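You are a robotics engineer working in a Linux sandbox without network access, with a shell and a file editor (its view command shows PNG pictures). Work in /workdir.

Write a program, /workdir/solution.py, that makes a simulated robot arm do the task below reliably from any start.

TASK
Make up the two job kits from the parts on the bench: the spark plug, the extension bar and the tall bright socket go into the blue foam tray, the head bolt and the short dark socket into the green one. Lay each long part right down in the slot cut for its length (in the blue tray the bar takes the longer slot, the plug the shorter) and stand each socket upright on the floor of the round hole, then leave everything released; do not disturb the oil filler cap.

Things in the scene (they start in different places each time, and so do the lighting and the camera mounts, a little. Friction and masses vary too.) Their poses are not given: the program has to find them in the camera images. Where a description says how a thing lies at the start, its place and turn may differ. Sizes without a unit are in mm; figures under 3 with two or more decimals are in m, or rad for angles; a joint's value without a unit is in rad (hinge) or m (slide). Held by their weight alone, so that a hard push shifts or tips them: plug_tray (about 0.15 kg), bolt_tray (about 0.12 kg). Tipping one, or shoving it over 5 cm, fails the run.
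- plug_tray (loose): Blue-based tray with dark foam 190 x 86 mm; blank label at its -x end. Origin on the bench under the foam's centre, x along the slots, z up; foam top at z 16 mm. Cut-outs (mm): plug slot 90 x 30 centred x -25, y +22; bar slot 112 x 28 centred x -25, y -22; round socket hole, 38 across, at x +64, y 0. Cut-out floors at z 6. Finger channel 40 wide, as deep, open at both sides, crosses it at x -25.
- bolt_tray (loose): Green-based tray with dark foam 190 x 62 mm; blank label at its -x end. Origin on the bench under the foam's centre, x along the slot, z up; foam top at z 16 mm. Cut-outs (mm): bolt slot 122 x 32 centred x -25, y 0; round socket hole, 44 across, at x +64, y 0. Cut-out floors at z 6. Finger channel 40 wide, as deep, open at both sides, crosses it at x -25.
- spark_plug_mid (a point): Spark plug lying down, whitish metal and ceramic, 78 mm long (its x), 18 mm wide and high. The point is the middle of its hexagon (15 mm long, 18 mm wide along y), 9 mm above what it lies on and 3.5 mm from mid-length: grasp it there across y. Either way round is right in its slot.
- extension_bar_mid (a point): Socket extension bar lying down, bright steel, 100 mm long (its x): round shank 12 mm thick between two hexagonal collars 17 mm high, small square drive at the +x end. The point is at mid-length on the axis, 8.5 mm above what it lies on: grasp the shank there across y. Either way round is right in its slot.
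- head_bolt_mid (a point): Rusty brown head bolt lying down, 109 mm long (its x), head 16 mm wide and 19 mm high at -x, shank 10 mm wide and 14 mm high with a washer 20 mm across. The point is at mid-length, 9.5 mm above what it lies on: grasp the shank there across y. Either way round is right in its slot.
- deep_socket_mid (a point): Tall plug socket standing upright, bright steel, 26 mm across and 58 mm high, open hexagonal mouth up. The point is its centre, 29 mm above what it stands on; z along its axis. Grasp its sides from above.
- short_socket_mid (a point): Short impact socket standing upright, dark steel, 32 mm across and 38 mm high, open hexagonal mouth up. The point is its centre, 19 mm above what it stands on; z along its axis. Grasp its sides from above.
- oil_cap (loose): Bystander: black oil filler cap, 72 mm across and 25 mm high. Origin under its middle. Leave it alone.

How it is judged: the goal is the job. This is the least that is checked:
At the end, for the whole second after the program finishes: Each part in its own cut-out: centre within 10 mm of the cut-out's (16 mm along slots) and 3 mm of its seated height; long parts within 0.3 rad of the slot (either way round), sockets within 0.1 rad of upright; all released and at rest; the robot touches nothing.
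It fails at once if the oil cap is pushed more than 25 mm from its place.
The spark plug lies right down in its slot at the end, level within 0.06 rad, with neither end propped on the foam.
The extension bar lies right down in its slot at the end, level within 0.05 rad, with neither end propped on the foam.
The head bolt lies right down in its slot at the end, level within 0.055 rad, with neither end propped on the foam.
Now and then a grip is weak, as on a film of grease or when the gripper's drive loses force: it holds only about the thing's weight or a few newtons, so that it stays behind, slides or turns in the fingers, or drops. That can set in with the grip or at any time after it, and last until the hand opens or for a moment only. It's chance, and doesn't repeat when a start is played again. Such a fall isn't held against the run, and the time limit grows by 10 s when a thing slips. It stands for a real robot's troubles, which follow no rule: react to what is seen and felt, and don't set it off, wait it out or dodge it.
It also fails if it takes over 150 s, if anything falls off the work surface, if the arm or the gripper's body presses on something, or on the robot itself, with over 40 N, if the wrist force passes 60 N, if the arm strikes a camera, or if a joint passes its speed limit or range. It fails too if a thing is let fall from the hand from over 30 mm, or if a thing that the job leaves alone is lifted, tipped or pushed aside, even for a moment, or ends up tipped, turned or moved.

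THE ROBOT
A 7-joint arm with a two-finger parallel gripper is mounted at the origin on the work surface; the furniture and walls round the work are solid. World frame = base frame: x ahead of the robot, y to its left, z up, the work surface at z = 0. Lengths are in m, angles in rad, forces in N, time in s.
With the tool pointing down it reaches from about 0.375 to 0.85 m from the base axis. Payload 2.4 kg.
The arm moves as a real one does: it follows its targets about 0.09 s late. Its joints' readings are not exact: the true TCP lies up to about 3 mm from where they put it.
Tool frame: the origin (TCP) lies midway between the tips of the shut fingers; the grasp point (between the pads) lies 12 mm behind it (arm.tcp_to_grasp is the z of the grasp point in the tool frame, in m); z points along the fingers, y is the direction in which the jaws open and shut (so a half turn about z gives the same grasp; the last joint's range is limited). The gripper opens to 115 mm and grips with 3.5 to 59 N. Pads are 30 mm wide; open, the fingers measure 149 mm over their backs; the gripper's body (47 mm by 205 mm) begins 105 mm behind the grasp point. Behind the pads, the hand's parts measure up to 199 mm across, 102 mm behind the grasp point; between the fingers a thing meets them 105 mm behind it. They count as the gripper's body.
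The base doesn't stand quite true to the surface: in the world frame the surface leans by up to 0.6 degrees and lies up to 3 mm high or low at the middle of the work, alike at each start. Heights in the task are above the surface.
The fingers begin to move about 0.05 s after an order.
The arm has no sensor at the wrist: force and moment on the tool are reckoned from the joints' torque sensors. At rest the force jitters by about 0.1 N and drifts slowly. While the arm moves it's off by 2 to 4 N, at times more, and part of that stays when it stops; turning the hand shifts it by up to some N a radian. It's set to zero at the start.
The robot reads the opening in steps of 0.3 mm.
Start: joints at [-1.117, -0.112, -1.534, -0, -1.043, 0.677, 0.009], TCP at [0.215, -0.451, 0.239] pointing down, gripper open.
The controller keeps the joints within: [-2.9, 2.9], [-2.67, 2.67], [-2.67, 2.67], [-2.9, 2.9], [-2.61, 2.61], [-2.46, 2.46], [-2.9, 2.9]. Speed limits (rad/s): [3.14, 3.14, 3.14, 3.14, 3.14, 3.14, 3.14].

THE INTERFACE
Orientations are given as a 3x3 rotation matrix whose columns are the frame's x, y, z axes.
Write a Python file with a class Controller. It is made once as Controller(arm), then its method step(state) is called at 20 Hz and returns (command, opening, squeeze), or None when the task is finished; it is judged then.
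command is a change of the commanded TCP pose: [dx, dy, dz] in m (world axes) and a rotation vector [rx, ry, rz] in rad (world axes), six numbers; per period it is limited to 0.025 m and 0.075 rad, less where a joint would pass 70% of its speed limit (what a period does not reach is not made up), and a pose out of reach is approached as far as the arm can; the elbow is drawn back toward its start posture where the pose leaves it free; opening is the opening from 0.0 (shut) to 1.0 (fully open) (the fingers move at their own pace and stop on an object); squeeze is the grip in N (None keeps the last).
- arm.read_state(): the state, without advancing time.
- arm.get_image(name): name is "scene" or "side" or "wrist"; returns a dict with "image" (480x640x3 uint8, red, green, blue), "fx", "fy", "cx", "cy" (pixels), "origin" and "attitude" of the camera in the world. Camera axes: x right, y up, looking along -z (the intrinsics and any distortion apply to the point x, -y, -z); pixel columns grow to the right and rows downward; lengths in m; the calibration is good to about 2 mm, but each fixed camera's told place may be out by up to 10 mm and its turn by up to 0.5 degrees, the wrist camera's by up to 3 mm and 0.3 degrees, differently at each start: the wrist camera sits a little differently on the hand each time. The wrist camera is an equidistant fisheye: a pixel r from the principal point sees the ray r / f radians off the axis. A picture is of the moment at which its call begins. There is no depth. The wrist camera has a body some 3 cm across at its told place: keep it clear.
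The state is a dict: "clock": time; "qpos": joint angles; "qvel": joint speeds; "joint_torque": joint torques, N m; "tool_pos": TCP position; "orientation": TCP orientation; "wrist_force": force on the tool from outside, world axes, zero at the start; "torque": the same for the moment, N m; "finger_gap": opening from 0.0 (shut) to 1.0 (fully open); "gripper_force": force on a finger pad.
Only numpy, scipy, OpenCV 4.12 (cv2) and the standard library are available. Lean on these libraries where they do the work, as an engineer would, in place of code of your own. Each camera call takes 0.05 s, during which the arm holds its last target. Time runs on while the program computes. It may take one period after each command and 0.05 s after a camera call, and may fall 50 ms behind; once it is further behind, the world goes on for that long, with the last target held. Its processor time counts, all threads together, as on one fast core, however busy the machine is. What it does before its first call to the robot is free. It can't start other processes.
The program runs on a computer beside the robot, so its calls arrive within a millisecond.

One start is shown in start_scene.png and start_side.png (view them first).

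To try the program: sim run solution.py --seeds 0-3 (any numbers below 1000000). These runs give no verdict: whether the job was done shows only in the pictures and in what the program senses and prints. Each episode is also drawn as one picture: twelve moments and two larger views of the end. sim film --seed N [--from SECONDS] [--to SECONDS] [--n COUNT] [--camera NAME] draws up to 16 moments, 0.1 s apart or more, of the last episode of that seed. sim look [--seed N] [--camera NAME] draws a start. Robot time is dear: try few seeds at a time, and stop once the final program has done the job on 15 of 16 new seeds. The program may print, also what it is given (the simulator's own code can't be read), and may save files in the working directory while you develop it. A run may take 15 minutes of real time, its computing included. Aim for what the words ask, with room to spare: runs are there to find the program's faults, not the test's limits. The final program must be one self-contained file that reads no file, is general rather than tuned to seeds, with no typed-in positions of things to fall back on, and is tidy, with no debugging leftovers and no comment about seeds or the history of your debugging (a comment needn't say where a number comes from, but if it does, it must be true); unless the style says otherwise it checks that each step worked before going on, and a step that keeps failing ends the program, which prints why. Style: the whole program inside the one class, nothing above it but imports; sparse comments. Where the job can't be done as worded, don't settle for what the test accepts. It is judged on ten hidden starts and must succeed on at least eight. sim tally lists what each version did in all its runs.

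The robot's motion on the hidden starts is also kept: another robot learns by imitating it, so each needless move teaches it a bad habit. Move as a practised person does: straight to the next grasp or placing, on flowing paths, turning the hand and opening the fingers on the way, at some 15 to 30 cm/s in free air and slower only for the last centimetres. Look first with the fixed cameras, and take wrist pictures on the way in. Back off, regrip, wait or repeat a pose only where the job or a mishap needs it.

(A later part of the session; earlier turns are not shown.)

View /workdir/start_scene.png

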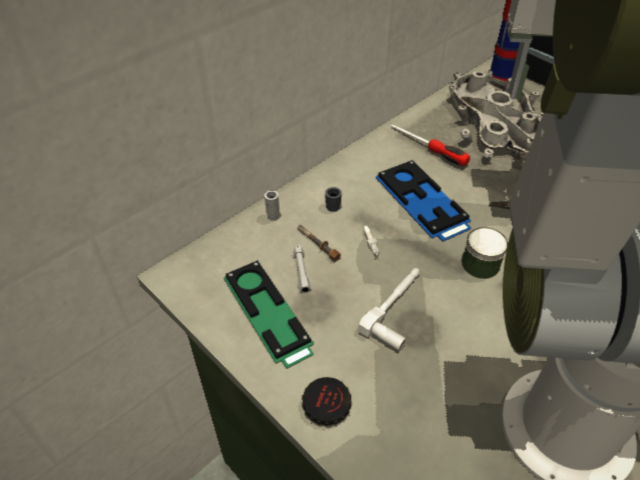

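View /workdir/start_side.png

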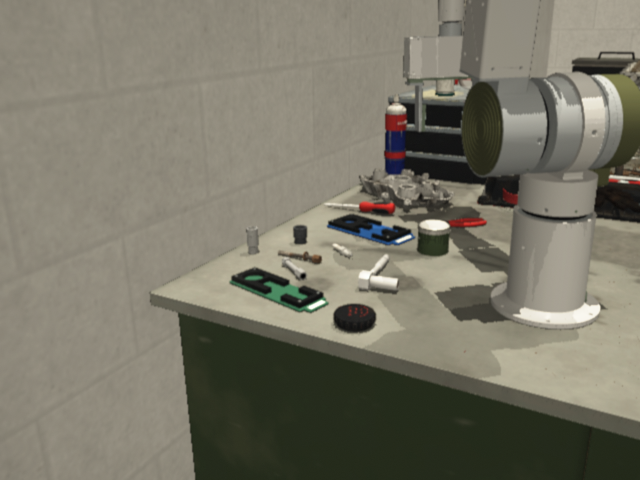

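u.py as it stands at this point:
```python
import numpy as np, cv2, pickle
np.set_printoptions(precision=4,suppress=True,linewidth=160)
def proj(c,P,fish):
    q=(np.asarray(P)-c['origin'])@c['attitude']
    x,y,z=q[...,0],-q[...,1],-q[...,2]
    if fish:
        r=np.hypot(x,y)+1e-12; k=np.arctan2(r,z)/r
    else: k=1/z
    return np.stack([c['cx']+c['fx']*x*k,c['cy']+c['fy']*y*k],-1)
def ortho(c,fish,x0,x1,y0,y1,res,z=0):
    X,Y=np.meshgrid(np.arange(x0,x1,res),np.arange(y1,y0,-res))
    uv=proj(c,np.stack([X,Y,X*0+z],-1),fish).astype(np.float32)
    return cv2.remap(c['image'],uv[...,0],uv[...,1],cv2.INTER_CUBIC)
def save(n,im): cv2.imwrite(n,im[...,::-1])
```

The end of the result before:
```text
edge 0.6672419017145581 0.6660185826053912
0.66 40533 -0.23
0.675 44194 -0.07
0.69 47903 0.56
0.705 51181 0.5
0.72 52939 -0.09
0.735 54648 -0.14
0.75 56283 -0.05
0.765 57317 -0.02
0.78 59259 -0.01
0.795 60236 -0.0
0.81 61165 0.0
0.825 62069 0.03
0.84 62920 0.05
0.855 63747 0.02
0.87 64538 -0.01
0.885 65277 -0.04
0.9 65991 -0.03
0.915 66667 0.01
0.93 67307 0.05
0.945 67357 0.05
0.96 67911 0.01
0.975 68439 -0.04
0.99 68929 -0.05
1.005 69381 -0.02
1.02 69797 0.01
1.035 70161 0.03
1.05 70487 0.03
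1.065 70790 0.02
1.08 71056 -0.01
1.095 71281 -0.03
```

```bash
cd /workdir; cat > probe1.py <<'E'
import numpy as np, pickle, os, time
from scipy.spatial.transform import Rotation as Ro
class Controller:
    def __init__(s, arm):
        s.arm=arm; s.g=s.run(); s.log=[]; s.pics=[]; s.op=1.
    def step(s, st):
        s.st=st
        r=next(s.g,None)
        s.log.append((st,s.p.copy(),s.R.copy()))
        if r is None: pickle.dump((s.pics,s.log),open(f'/workdir/d/p1_{len(os.listdir("/workdir/d"))}.pkl','wb'))
        return r
    def pic(s,n='wrist'):
        st=s.arm.read_state(); c=s.arm.get_image(n); c['st']=st; c['name']=n; s.pics.append(c)
    def go(s,p,yaw,T,lean=0,snap=()):
        R=(Ro.from_euler('z',yaw)*Ro.from_euler('y',-lean)*Ro.from_euler('y',np.pi)).as_matrix()
        p0,R0=s.p.copy(),s.R.copy(); w=Ro.from_matrix(R@R0.T).as_rotvec(); n=int(T*20); u0=0
        for i in range(1,n+1):
            t=i/n; u=t**3*(10-15*t+6*t*t)
            d=np.r_[(p-p0)*(u-u0),w*(u-u0)]; u0=u
            s.p=p0+(p-p0)*u; s.R=Ro.from_rotvec(w*u).as_matrix()@R0
            if i in snap: s.pic()
            yield d,s.op,20
    def wait(s,n):
        for i in range(n): yield np.zeros(6),s.op,20
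    def run(s):
        s.p=s.st['tool_pos'].copy(); s.R=s.st['orientation'].copy()
        for n in('scene','side','wrist'): s.pic(n)
        yield from s.go(np.array([.44,-.15,.14]),-.27,2.,snap=(20,28)); yield from s.wait(6); s.pic()
        s.op=.45
        yield from s.go(np.array([.47,-.05,.085]),-.5,1.); yield from s.wait(6); s.pic()
        s.op=.25
        yield from s.go(np.array([.50,.05,.085]),-.6,1.); yield from s.wait(6); s.pic()
        s.op=.55
        yield from s.go(np.array([.56,-.14,.10]),-.27,1.5,lean=.3); yield from s.wait(6); s.pic(); s.pic('side'); s.pic('scene')
        s.op=0
        yield from s.go(np.array([.42,-.22,.09]),-.27,1.3); yield from s.wait(6); s.pic()
        yield from s.go(np.array([.40,-.32,.09]),-.4,1.); yield from s.wait(6); s.pic()
E
sim run probe1.py --seeds 0; ls d; python3 -c "
from u import *
P,L=pickle.load(open('d/p1_1.pkl','rb'))
I=[c['image'] for c in P[3:]]
I=I[:9]
save('m.png',np.vstack([np.hstack(I[i:i+3]) for i in (0,3,6)]))
for c in P:
  if c['name']=='wrist':
    R=c['st']['orientation'];print(c['st']['clock'],(c['origin']-c['st']['tool_pos'])@R,(R.T@c['attitude']).ravel())
for st,p,R in L[::3]: print(round(st['clock'],2),p,(st['tool_pos']-p)*1000,st['wrist_force'].round(1),round(st['finger_gap'],3),round(st['gripper_force'],1))
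print(L[-1][0]['qpos'])
"
```

View /workdir/m.png

```text
seed 0: ran (11.55 s)
  peaks (forces smoothed over 0.04 s; joint_speed as a share of its limit): {'wrist_N': 6.48, 'joint_speed': 0.27}
seed 0 drawn, picture: /workdir/pics/film_2_0.png
1 run
init_0.pkl
p1_1.pkl
0.1 [-0.0655  0.0029 -0.1927] [ 0.0006 -0.9771 -0.2127 -1.     -0.0005 -0.0003  0.0001  0.2127 -0.9771]
1.1 [-0.0655  0.0029 -0.1927] [ 0.0006 -0.9771 -0.2126 -1.     -0.0005 -0.0003  0.0001  0.2126 -0.9771]
1.55 [-0.0655  0.0029 -0.1927] [ 0.0006 -0.9771 -0.2127 -1.     -0.0005 -0.0003  0.0001  0.2127 -0.9771]
2.55 [-0.0655  0.0029 -0.1927] [ 0.0006 -0.9771 -0.2126 -1.     -0.0005 -0.0003  0.0002  0.2126 -0.9771]
3.9 [-0.0655  0.0029 -0.1927] [ 0.0006 -0.9771 -0.2127 -1.     -0.0005 -0.0003  0.0001  0.2127 -0.9771]
5.25 [-0.0655  0.0029 -0.1927] [ 0.0006 -0.9771 -0.2127 -1.     -0.0005 -0.0003  0.0002  0.2127 -0.9771]
7.1 [-0.0655  0.0029 -0.1927] [ 0.0006 -0.9771 -0.2127 -1.     -0.0005 -0.0003  0.0001  0.2127 -0.9771]
8.85 [-0.0655  0.0029 -0.1927] [ 0.0006 -0.9771 -0.2127 -1.     -0.0005 -0.0003  0.0001  0.2127 -0.9771]
10.2 [-0.0655  0.0029 -0.1927] [ 0.0006 -0.9771 -0.2127 -1.     -0.0005 -0.0003  0.0001  0.2127 -0.9771]
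0.0 [ 0.2144 -0.4497  0.2355] [-0.0339 -0.0451  0.0144] [0. 0. 0.] 0.999 0.0
0.3 [ 0.2163 -0.4471  0.2347] [-1.9249 -2.5707  0.841 ] [-0.1 -0.3 -0.1] 0.999 0.0
0.45 [ 0.2235 -0.4376  0.2316] [ -6.9705 -11.2021   5.2682] [-1.4 -1.3 -0.6] 0.999 0.0
0.6 [ 0.2377 -0.4187  0.2256] [-12.0456 -20.596    9.3384] [-1.3 -1.6 -0.8] 0.999 0.0
0.75 [ 0.259  -0.3905  0.2166] [-18.2032 -27.4913  11.5638] [-1.7 -0.3 -0.5] 0.999 0.0
0.9 [ 0.286  -0.3546  0.2052] [-23.0704 -34.3854  14.174 ] [-1.9 -0.4 -0.7] 0.999 0.0
1.05 [ 0.3166 -0.3139  0.1922] [-26.0808 -38.5936  15.8392] [-2.6 -0.8 -0.9] 0.999 0.0
1.25 [ 0.3482 -0.2719  0.1788] [-27.5006 -39.3877  15.6569] [-8.  -7.9  1.3] 0.999 0.0
1.4 [ 0.3779 -0.2325  0.1663] [-27.7869 -37.274   15.393 ] [-4.8 -0.3 -1.2] 0.999 0.0
1.55 [ 0.4032 -0.1989  0.1556] [-22.5045 -31.7394  16.2183] [-4.  -0.8 -0.3] 0.999 0.0
1.75 [ 0.4222 -0.1737  0.1475] [-16.2158 -23.6086  13.9737] [-2.9  0.2 -1.2] 0.999 0.0
1.9 [ 0.434  -0.158   0.1425] [-11.7068 -14.2979   9.1359] [-3.4 -0.5 -0.8] 0.999 0.0
2.05 [ 0.4392 -0.1511  0.1404] [-7.0458 -6.1983  4.4243] [-4.1 -0.1 -1.6] 0.999 0.0
2.2 [ 0.44 -0.15  0.14] [-1.5246 -2.6015  3.1672] [-5.1  0.  -1.5] 0.999 0.0
2.35 [ 0.44 -0.15  0.14] [-0.3069 -2.4531  3.076 ] [-6.  -0.6 -1.5] 0.999 0.0
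2.5 [ 0.44 -0.15  0.14] [ 0.295  -2.0955  3.1626] [-6.  -0.5 -1.6] 0.999 0.0
2.7 [ 0.4408 -0.1473  0.1385] [-0.2783 -4.6006  4.5206] [-5.7 -0.6 -1.6] 0.976 0.0
2.85 [ 0.4449 -0.1337  0.131 ] [ -1.4661 -15.157   11.737 ] [-5.9 -2.6 -0.9] 0.83 0.0
3.0 [ 0.4522 -0.1093  0.1176] [ -2.0682 -24.774   18.804 ] [-4.2 -2.  -0.5] 0.67 0.0
3.15 [ 0.4605 -0.0817  0.1025] [ -2.9821 -26.4329  19.8824] [-4.4 -2.3 -0.7] 0.509 0.0
3.3 [ 0.4669 -0.0604  0.0907] [ -1.4765 -19.5649  16.2896] [-4.6 -0.5 -1.3] 0.452 0.0
3.45 [ 0.4697 -0.0509  0.0855] [ 1.345  -8.026   9.8799] [-4.7 -0.1  0.2] 0.449 0.0
3.6 [ 0.47  -0.05   0.085] [ 3.2345 -0.4     5.3982] [-4.2 -0.  -0.9] 0.449 0.0
3.75 [ 0.47  -0.05   0.085] [ 2.1664 -0.7674  4.1586] [-3.6 -0.1 -1.5] 0.449 0.0
3.9 [ 0.47   -0.0499  0.085 ] [ 1.1952 -1.2146  3.3594] [-3.4 -0.5 -0.7] 0.449 0.0
4.1 [ 0.4717 -0.0442  0.085 ] [-0.6677 -7.1379  3.0706] [-3.8 -0.  -0.4] 0.383 0.0
4.25 [ 0.4771 -0.0265  0.085 ] [ -4.715  -18.3608   2.123 ] [-2.1 -2.   0.3] 0.262 0.0
4.4 [0.485 0.    0.085] [ -7.7003 -25.4573   0.3345] [-4.4 -1.9 -1.7] 0.251 0.0
4.55 [0.4929 0.0265 0.085 ] [ -7.3583 -24.9394   0.4345] [-3.6 -0.8 -0.6] 0.251 0.0
4.7 [0.4983 0.0442 0.085 ] [ -4.9699 -16.4404   0.1954] [-3.4  0.1  0.2] 0.251 0.0
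4.85 [0.5    0.0499 0.085 ] [-2.0601 -5.4632  0.0122] [-3.1 -0.7 -1.2] 0.251 0.0
5.0 [0.5   0.05  0.085] [-0.012  -1.6141  1.5255] [-4.2 -0.3 -1.9] 0.251 0.0
5.15 [0.5   0.05  0.085] [ 0.3933 -1.7671  2.3523] [-4.2 -0.5 -1.7] 0.251 0.0
5.35 [0.5002 0.0495 0.085 ] [ 0.5517 -1.3041  2.7695] [-4.  -0.4 -1.3] 0.251 0.0
5.5 [0.5021 0.0433 0.0855] [-1.4076  4.8209  2.291 ] [-4.  -0.4 -1.8] 0.367 0.0
5.65 [0.5073 0.0268 0.0868] [-3.8149 15.2633  1.9826] [-4.3  1.3 -1.1] 0.52 0.0
5.8 [0.5157 0.0003 0.0889] [-6.2883 23.5497  1.6308] [-4.3  2.5 -1.6] 0.55 0.0
5.95 [ 0.5263 -0.0332  0.0916] [-8.0256 29.5558  1.4368] [-3.1  1.2 -1.6] 0.55 0.0
6.1 [ 0.5374 -0.0685  0.0944] [-8.5799 30.9909  1.5577] [-4.1  2.3 -1.9] 0.55 0.0
6.25 [ 0.5474 -0.1001  0.0969] [-7.7645 27.0051  1.9968] [-4.3  1.4 -1.7] 0.55 0.0
6.4 [ 0.5548 -0.1235  0.0987] [-6.0098 17.4311  2.7182] [-4.1 -0.3 -1.2] 0.55 0.0
6.55 [ 0.5588 -0.1363  0.0997] [-3.5992  7.8657  3.1373] [-4.9 -0.  -1.8] 0.55 0.0
6.7 [ 0.56   -0.1399  0.1   ] [-1.1025 -0.2229  3.5866] [-4.   1.2 -2.1] 0.55 0.0
6.85 [ 0.56 -0.14  0.1 ] [ 0.2804 -1.9175  3.3249] [-5.2  1.2 -2.4] 0.55 0.0
7.0 [ 0.56 -0.14  0.1 ] [ 0.6307 -1.4045  3.1835] [-5.6  1.2 -2. ] 0.55 0.0
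7.3 [ 0.5594 -0.1403  0.1   ] [ 1.2621 -1.2363  3.1007] [-5.1  1.  -2.1] 0.55 0.0
7.45 [ 0.5527 -0.1442  0.0995] [7.858  1.9219 3.6695] [-4.4  0.6 -2.5] 0.433 0.0
7.6 [ 0.5357 -0.1539  0.0983] [17.4129  6.9918  3.3584] [-1.2  0.6 -1.5] 0.274 0.0
7.75 [ 0.5099 -0.1686  0.0964] [21.9816 11.9166  2.2676] [-2.5  0.7 -2.3] 0.112 0.0
7.9 [ 0.4799 -0.1857  0.0943] [27.9946 12.5464  6.4544] [-2.7  0.8 -1.1] 0.007 0.0
8.05 [ 0.4521 -0.2017  0.0923] [26.5317 10.7862  7.1387] [-2.5  0.8 -1. ] 0.005 0.0
8.2 [ 0.4318 -0.2133  0.0908] [20.2409  8.0558  6.3239] [-3.8 -0.7 -0. ] 0.005 0.0
8.35 [ 0.4218 -0.219   0.0901] [10.3402  3.0857  4.4633] [-3.9 -1.5 -0.3] 0.005 0.0
8.5 [ 0.42 -0.22  0.09] [ 2.8528 -0.7456  3.2474] [-2.9  0.  -0.5] 0.005 0.0
8.65 [ 0.42 -0.22  0.09] [ 1.4035 -1.2276  3.1655] [-3.   0.1 -0.6] 0.005 0.0
8.8 [ 0.42 -0.22  0.09] [ 1.1232 -1.371   3.1956] [-2.9  0.1 -0.6] 0.005 0.0
9.0 [ 0.4195 -0.2227  0.09  ] [1.5065 1.2061 3.1937] [-3.2  0.1 -0.4] 0.005 0.0
9.15 [ 0.4167 -0.2363  0.09  ] [ 2.9349 11.6333  3.0488] [-3.4  1.5 -0.4] 0.005 0.0
9.3 [ 0.4119 -0.2607  0.09  ] [ 3.7149 21.2945  2.8286] [-3.6  1.3 -0.4] 0.005 0.0
9.45 [ 0.4063 -0.2883  0.09  ] [ 4.7103 22.8916  2.8302] [-4.3  0.7 -0.6] 0.005 0.0
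9.6 [ 0.4021 -0.3096  0.09  ] [ 3.1101 16.8219  2.4221] [-4.3 -0.4 -0.2] 0.005 0.0
9.75 [ 0.4002 -0.3191  0.09  ] [1.0263 5.8767 2.2011] [-3.8 -0.9 -0.9] 0.005 0.0
9.9 [ 0.4  -0.32  0.09] [ 0.0885 -1.2239  2.5439] [-3.8 -0.   0.5] 0.005 0.0
10.05 [ 0.4  -0.32  0.09] [ 0.4175 -1.526   2.8718] [-4.1 -0.   0.5] 0.005 0.0
10.2 [ 0.4  -0.32  0.09] [ 0.4197 -1.5504  2.8863] [-3.7 -0.1  0.6] 0.005 0.0
[-0.6698 -0.0169 -1.7332  0.002  -0.9283  0.4899 -0.2702]
```

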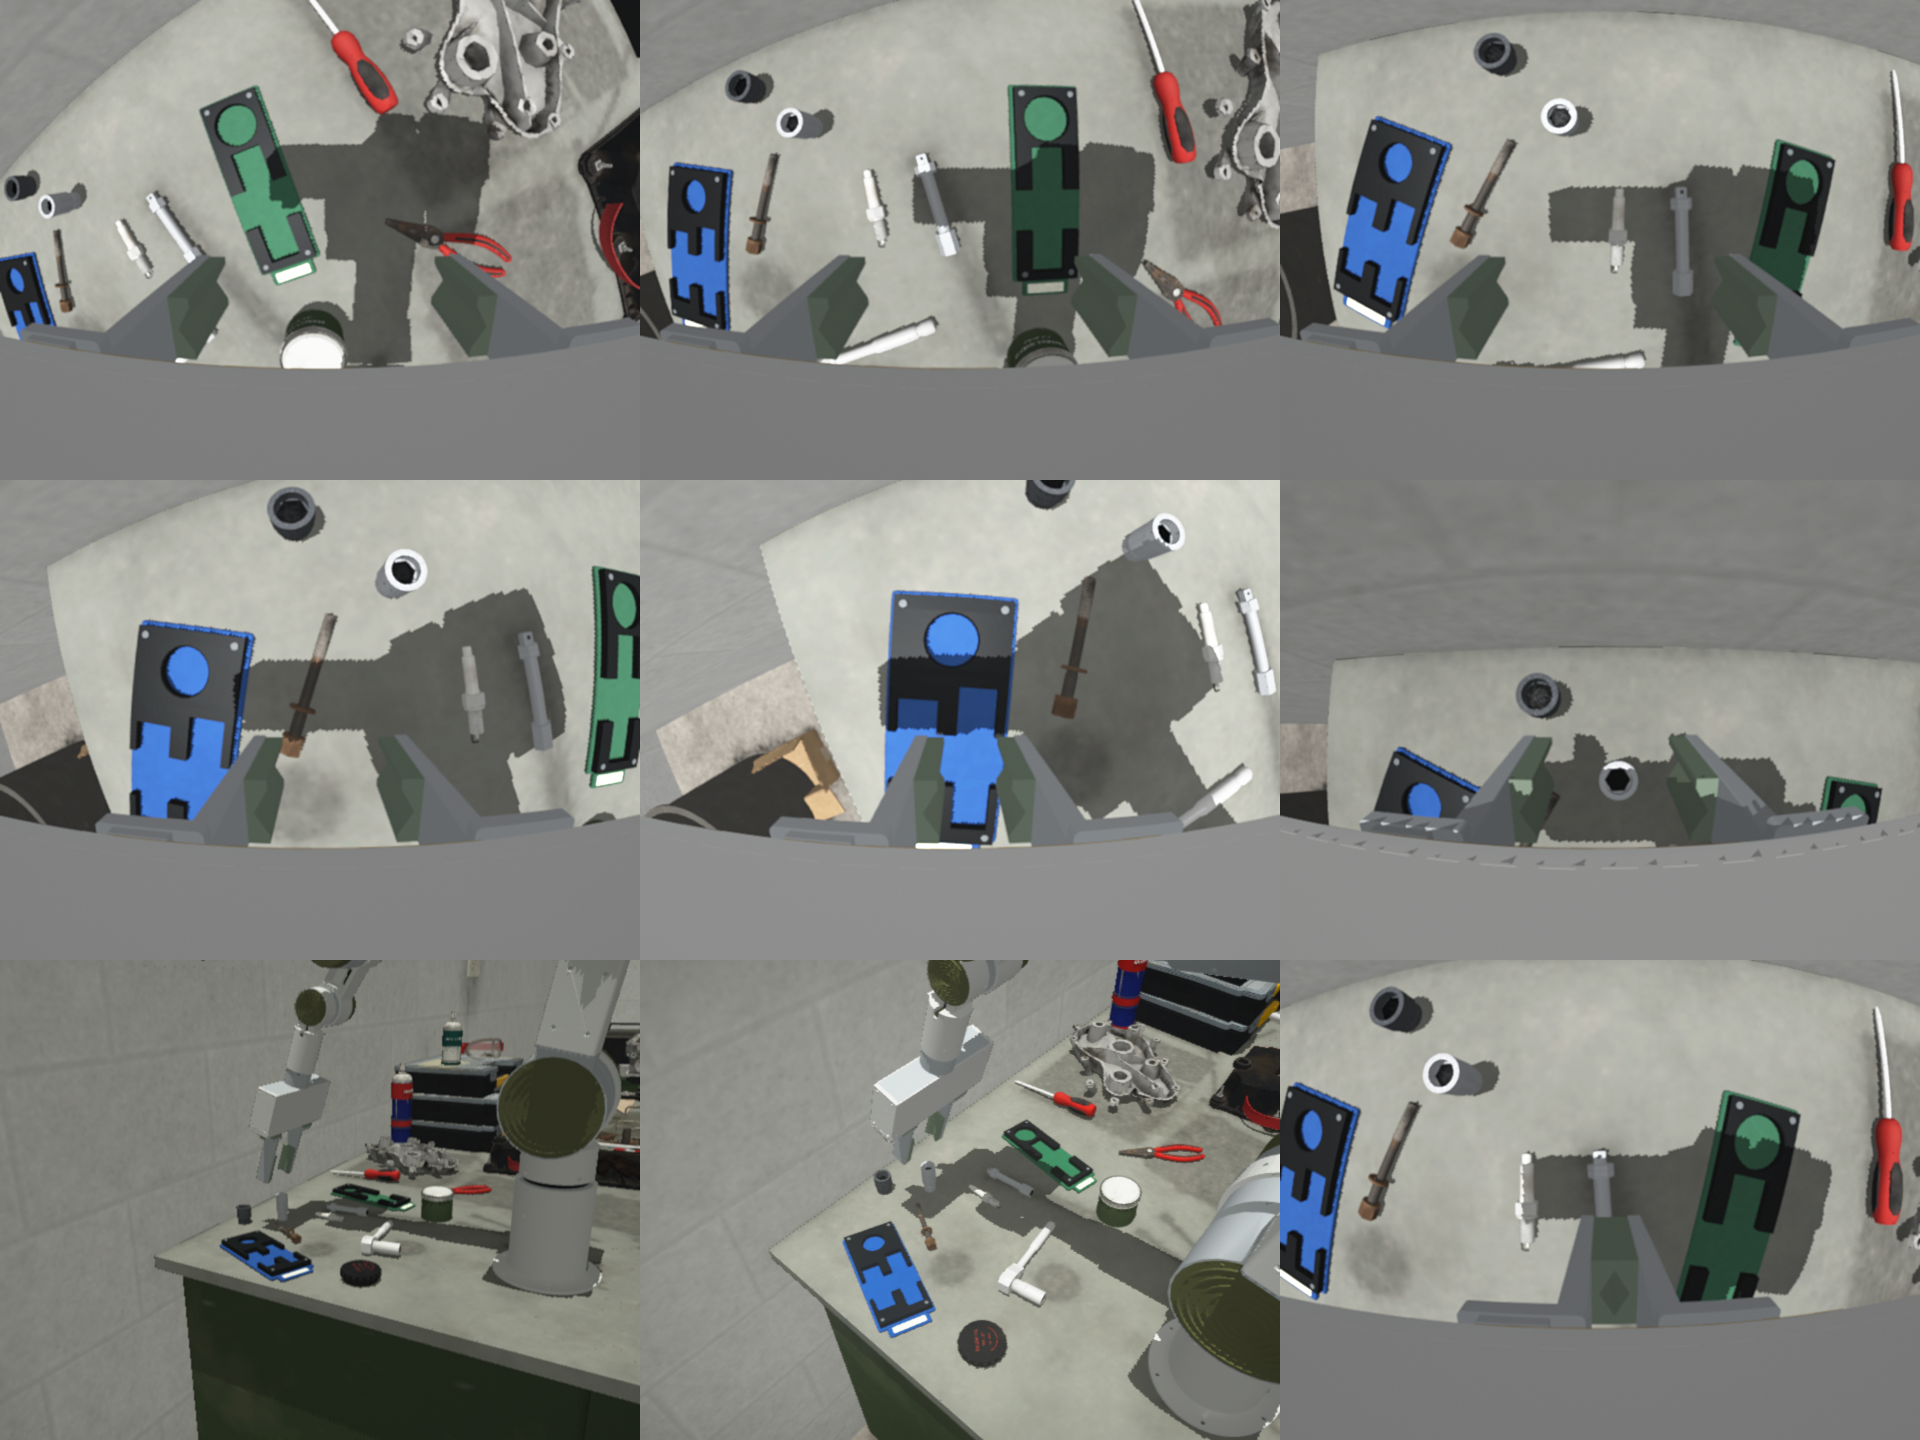

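```bash
cd /workdir; python3 -c "
from u import *
P,L=pickle.load(open('d/p1_1.pkl','rb'))
z=lambda im,x,y,w,h,k:cv2.resize(im[y:y+h,x:x+w],None,fx=k,fy=k,interpolation=cv2.INTER_CUBIC)
a=[z(P[i]['image'],170,235,320,145,3) for i in (5,6,7,8,11,12)]
save('m.png',np.vstack([np.hstack(a[i:i+2]) for i in (0,2,4)]))
a=[ortho(P[i],1,.33,.66,-.28,.17,.0005,.009) for i in (4,5,6)]
save('m2.png',np.hstack(a))
"
```

View /workdir/m.png

View /workdir/m2.png

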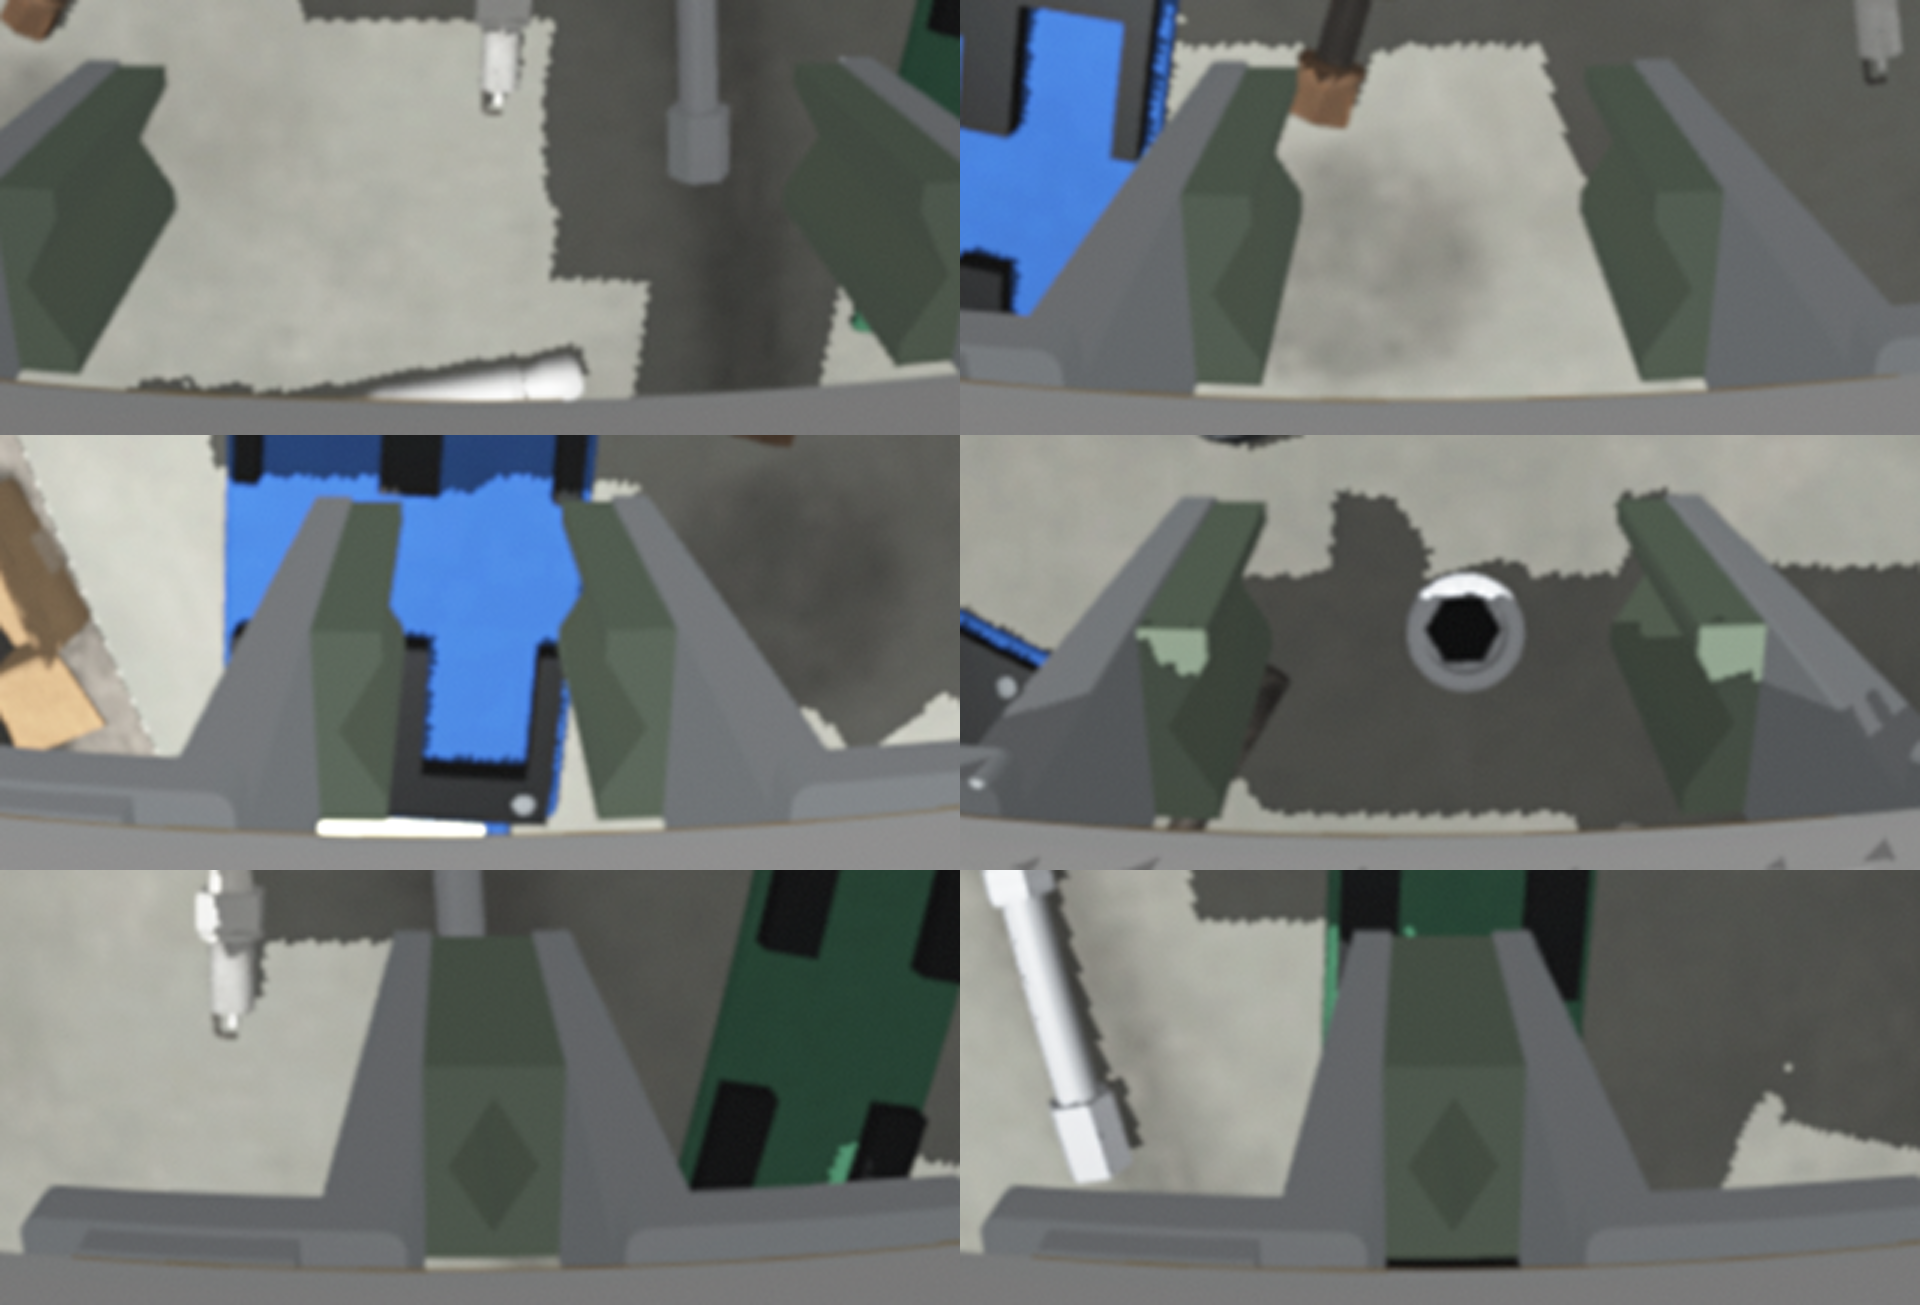

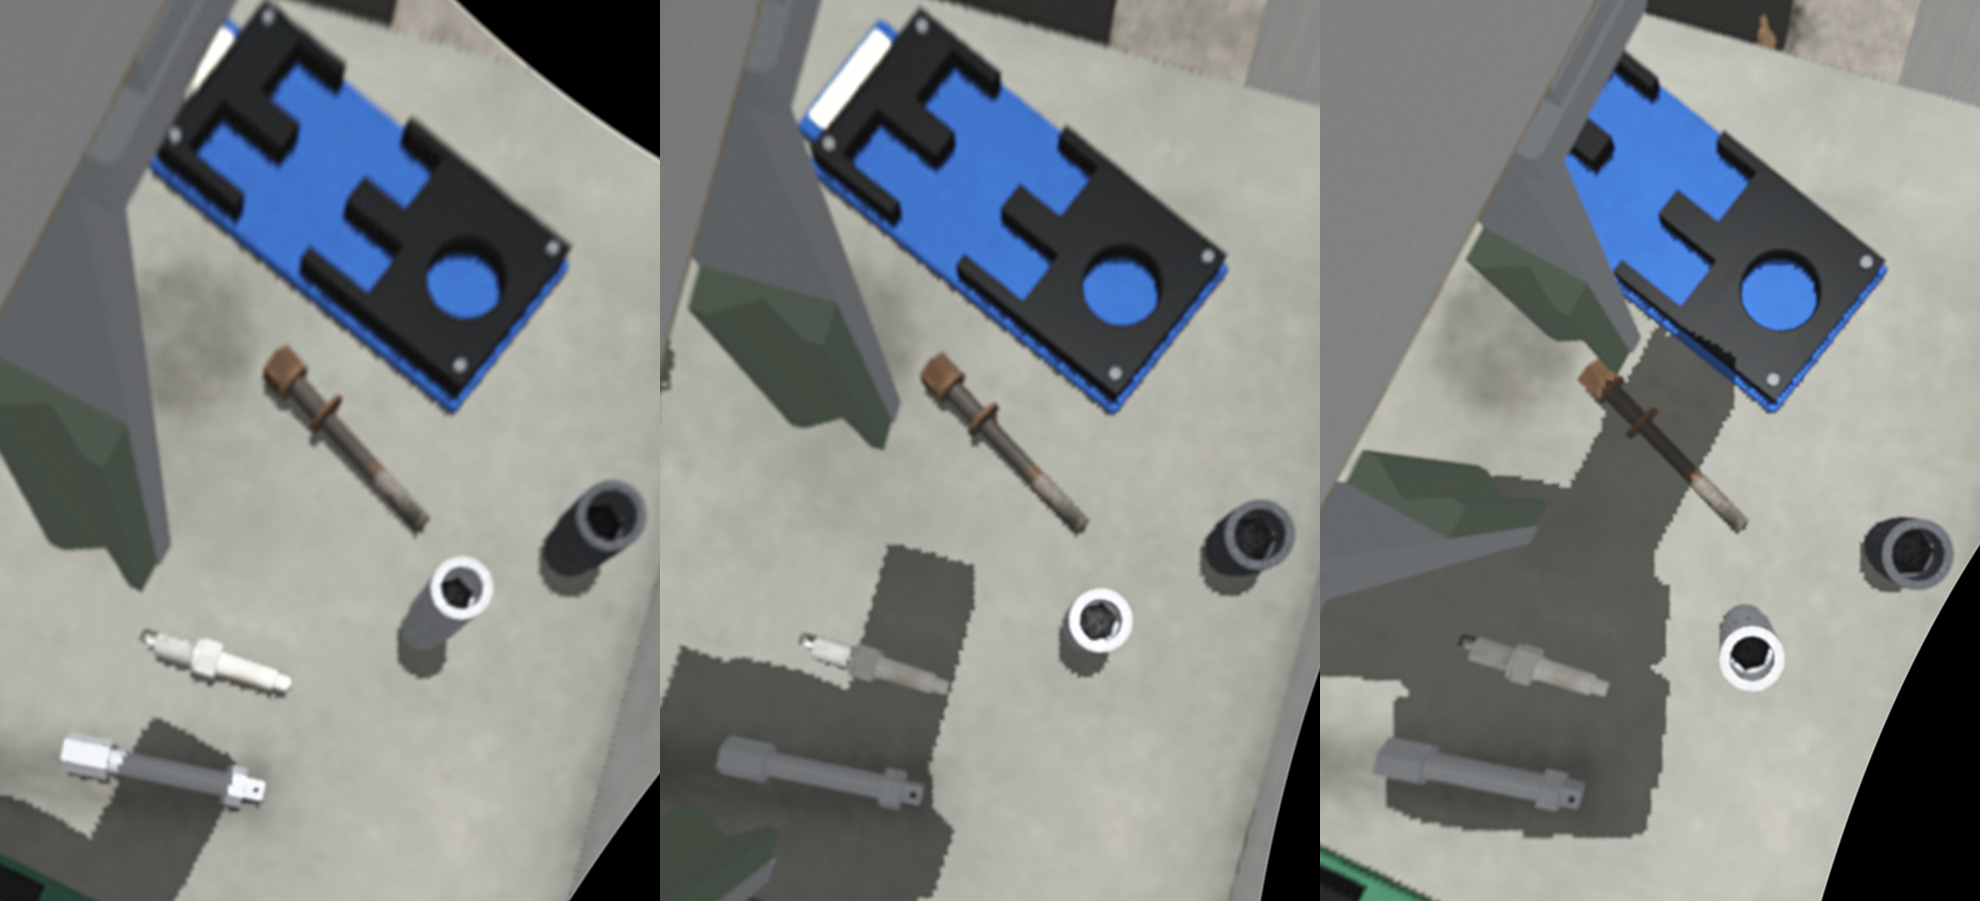

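```bash
cd /workdir; cat > chroma.py <<'E'
from u import *
def ch(im,ref):
    L=np.log(cv2.GaussianBlur(im.astype(np.float32),(0,0),.7)+4)
    a=L[...,2]-L[...,1]; b=L[...,0]-L[...,1]
    a-=np.median(a[ref]); b-=np.median(b[ref])
    return np.clip(np.dstack([128+b*1000,128+0*a,128+a*1000]),0,255).astype(np.uint8)
P,L=pickle.load(open('d/p1_1.pkl','rb'))
I=[]
for i in range(1,7):
    im=cv2.imread(f'pics/look_{i}.png')[130:370,170:490,::-1]
    I.append(cv2.resize(ch(im,np.s_[60:220,60:260]),None,fx=2,fy=2))
for i in (5,6,7): I.append(ch(P[i]['image'],np.s_[50:250,150:500]))
save('m.png',np.vstack([np.hstack(I[i:i+3]) for i in (0,3,6)]))
E
python3 chroma.py
```

View /workdir/m.png

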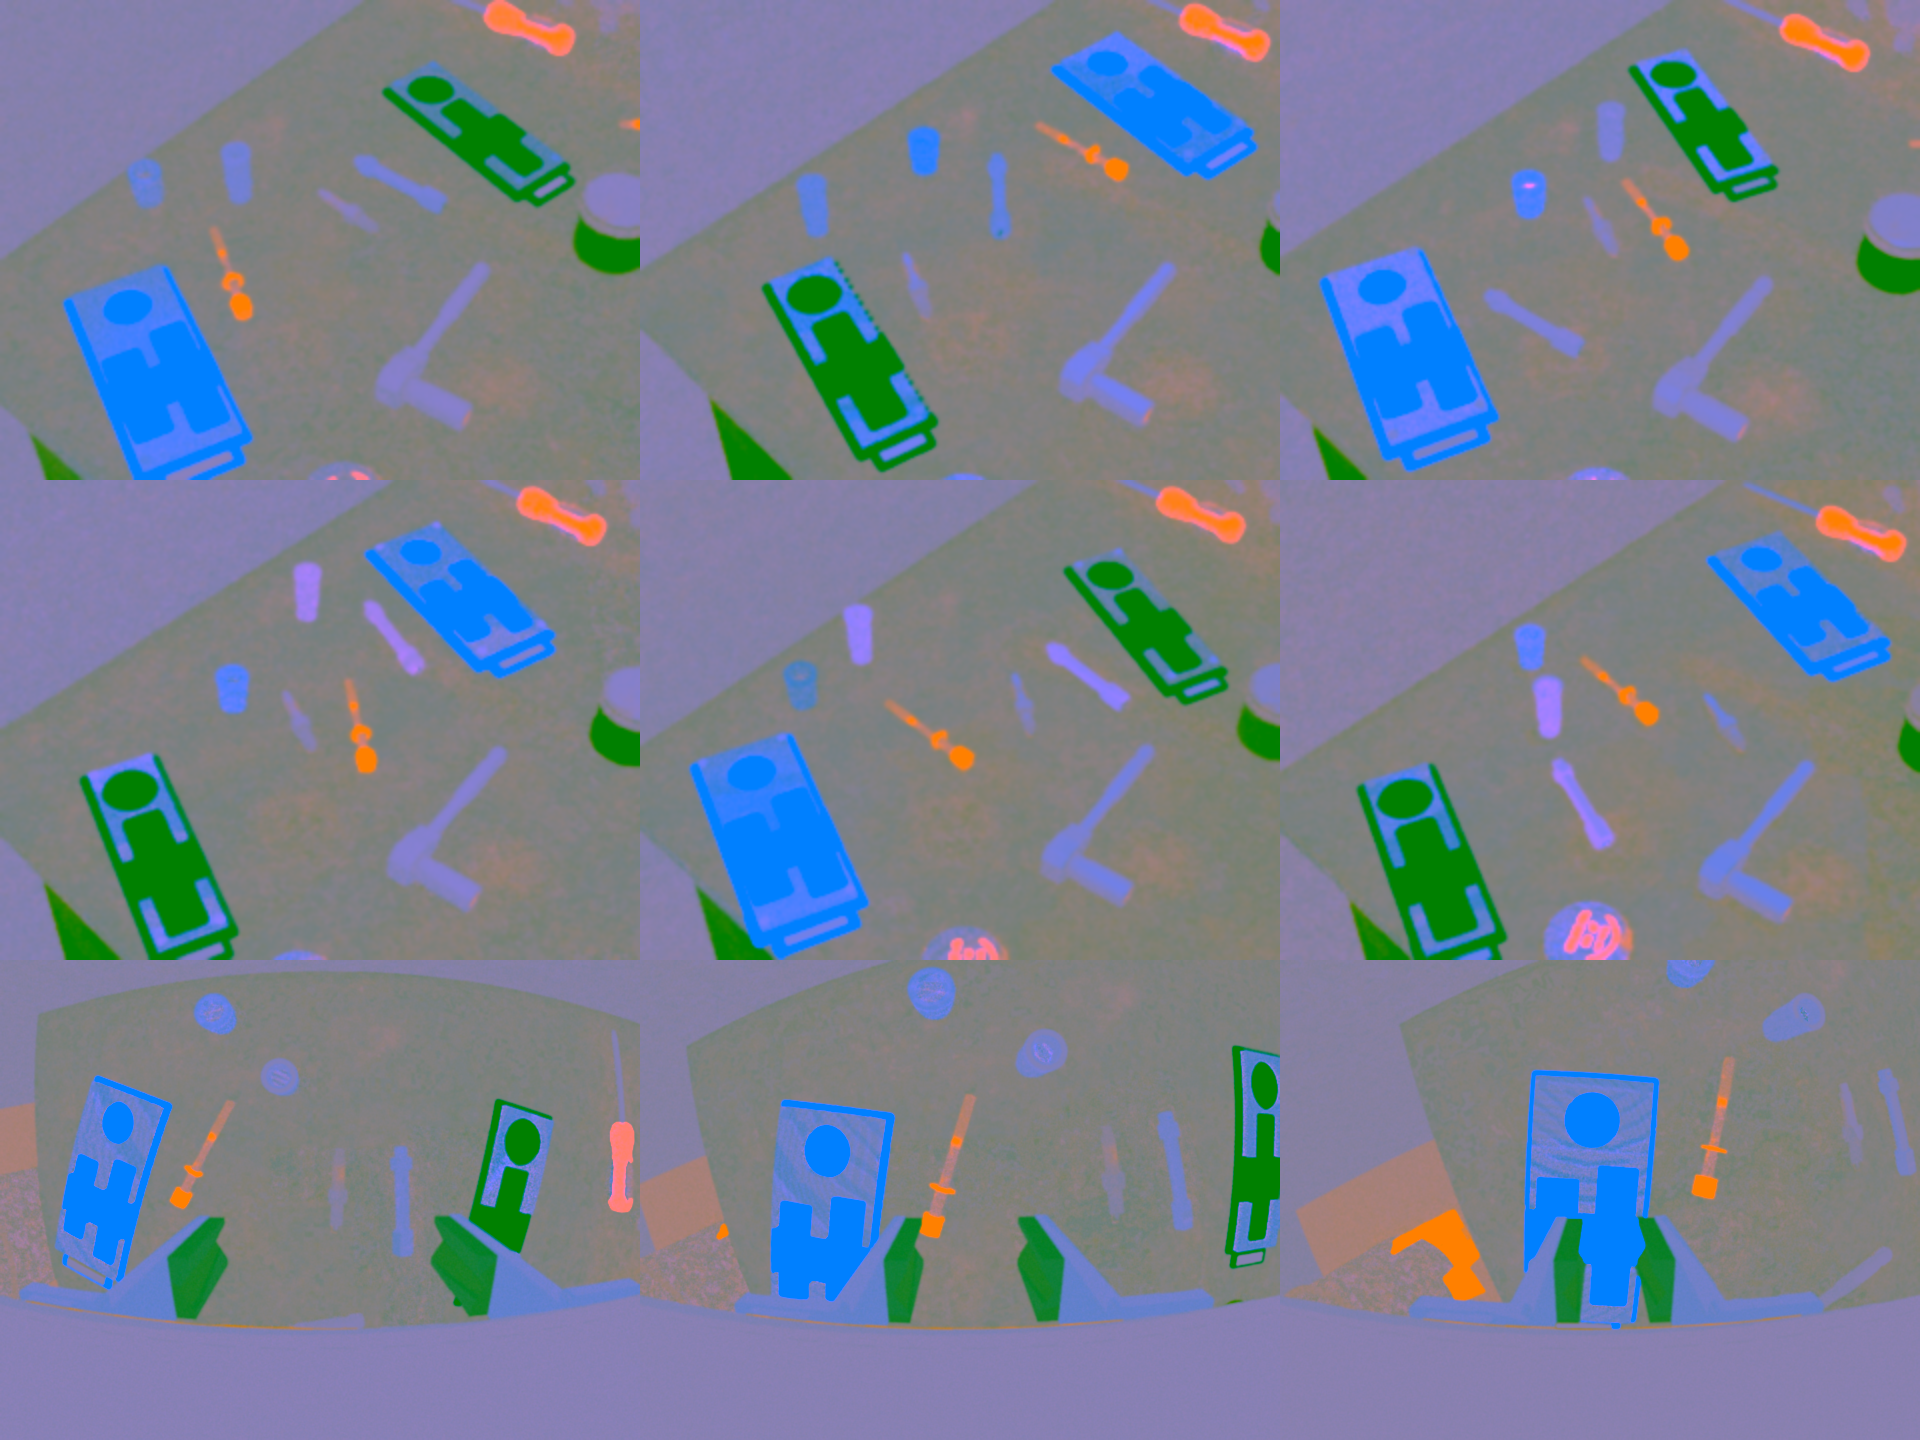

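```bash
cd /workdir; cat > pad.py <<'E'
from u import *
P,L=pickle.load(open('d/p1_1.pkl','rb'))
def ray(c,uv):
    x=(uv[0]-c['cx'])/c['fx'];y=(uv[1]-c['cy'])/c['fy'];r=np.hypot(x,y)
    return c['attitude']@np.array([x/r*np.sin(r),-y/r*np.sin(r),-np.cos(r)])
# panels: index, panel origin, left/right features
F={'tipin':{5:((165,67),(795,64)),6:((1300,69),(1585,66)),7:((402,503),(563,502))},
'tipout':{5:((118,66),(842,62)),6:((1247,68),(1637,66)),7:((351,503),(614,501))},
'topout':{6:((1182,193),(1724,190)),7:((312,631),(677,629))},
'topin':{5:((55,189),(922,184)),6:((1251,194),(1655,192)),7:((382,632),(606,631))},
'rearin':{5:((80,373),(897,365)),6:((1263,384),(1642,381)),7:((389,817),(598,817))},
'reartipin':{5:((177,203),(783,200)),6:((1303,208),(1580,207)),7:((406,645),(559,645))},
}
org={5:(0,0),6:(960,0),7:(0,435)}
for k,f in F.items():
  for side in (0,1):
    A=[];b=[]
    for i,pp in f.items():
        c=P[i];R=c['st']['orientation'];o=(c['origin']-c['st']['tool_pos'])@R
        uv=((np.array(pp[side])-org[i])+.5)/3-.5+[170,235]
        d=ray(c,uv)@R; M=np.eye(3)-np.outer(d,d); sg=np.sign(d[1])
        A.append(M);b.append(M@(o-[0,sg*c['st']['finger_gap']*.0575,0]))
    print(k,side,np.linalg.lstsq(np.vstack(A),np.hstack(b))[0]*1000)
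a=-0.27; n=np.array([np.cos(a),np.sin(a),0]); t=np.array([-n[1],n[0],0])
S,Z=np.meshgrid(np.arange(-.4,.4,.002),np.arange(.3,.02,-.002))
def pl(D,c,fish):
    Q=D*n+S[...,None]*t+Z[...,None]*[0,0,1]
    uv=proj(c,Q,fish).astype(np.float32)
    g=cv2.remap(c['image'],uv[...,0],uv[...,1],1).astype(np.float32).mean(2)
    m=(uv[...,0]>3)&(uv[...,0]<(636 if fish else 400))&(uv[...,1]>3)&(uv[...,1]<476)
    m=cv2.erode(m.astype(np.uint8),np.ones((15,15)))>0
    return cv2.GaussianBlur(g,(0,0),1.5)-cv2.GaussianBlur(g,(0,0),5),m
for D in np.arange(.68,.72,.003):
    r=[]
    for j,f in ((5,1),(4,1),(0,0),(1,0)):
        (a,m),(b,k)=pl(D,P[8],1),pl(D,P[j],f); m&=k; r.append(np.corrcoef(a[m],b[m])[0,1].round(2))
    print(round(D,3),r)
E
python3 pad.py 2>&1 | sed 's/np.float64//g'; python3 -c "
from u import *
P,L=pickle.load(open('d/p1_1.pkl','rb'))
def crop(c,x,y,a,z,w=.07,h=.02):
    U,V=np.meshgrid(np.arange(-w,w,.0001),np.arange(h,-h,-.0001))
    Q=np.stack([x+U*np.cos(a)-V*np.sin(a),y+U*np.sin(a)+V*np.cos(a),U*0+z],-1)
    uv=proj(c,Q,1).astype(np.float32)
    im=cv2.remap(c['image'],uv[...,0],uv[...,1],cv2.INTER_CUBIC)
    for k in range(0,1400,100): cv2.line(im,(k,0),(k,60),(255,0,0),1)
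    for k in range(0,400,50): cv2.line(im,(0,k),(60,k),(255,0,0),1)
    return im
save('m.png',np.vstack([crop(P[5],.502,-.052,-.84,.009),crop(P[4],.438,-.16,-.3,.009),crop(P[6],.438,-.162,-.3,.009),crop(P[5],.411,-.217,-.2,.009)]))"
```

View /workdir/m.png

```text
tipin 0 [-12.3427  -1.9694  -3.7723]
tipin 1 [-12.3007  -1.3461  -2.3967]
tipout 0 [-12.1752   7.3522  -2.9271]
tipout 1 [-12.4319 -10.6307  -2.4708]
topout 0 [-13.1583   6.477  -65.0394]
topout 1 [-12.9558 -10.211  -64.3568]
topin 0 [-12.4775  -2.0848 -63.4511]
topin 1 [-12.3754  -1.4139 -62.9654]
rearin 0 [ 14.672   -2.3489 -64.4093]
rearin 1 [ 15.0079  -1.6105 -63.7825]
reartipin 0 [14.502  -2.0207 -3.4497]
reartipin 1 [14.9024 -1.4425 -2.3692]
0.68 [(0.55), (0.44), (0.42), (0.25)]
0.683 [(0.19), (0.16), (0.3), (0.44)]
0.686 [(0.0), (-0.02), (0.11), (0.25)]
0.689 [(-0.2), (-0.12), (-0.05), (-0.05)]
0.692 [(-0.31), (-0.21), (-0.15), (-0.24)]
0.695 [(-0.34), (-0.27), (-0.18), (-0.23)]
0.698 [(-0.4), (-0.22), (-0.16), (-0.12)]
0.701 [(-0.17), (-0.16), (-0.11), (0.01)]
0.704 [(0.02), (-0.08), (-0.03), (0.07)]
0.707 [(-0.09), (-0.03), (0.04), (0.06)]
0.71 [(-0.06), (0.03), (0.08), (0.03)]
0.713 [(-0.0), (0.12), (0.09), (-0.0)]
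0.716 [(-0.77), (0.19), (0.07), (-0.04)]
0.719 [(-0.95), (0.28), (0.05), (-0.05)]
```

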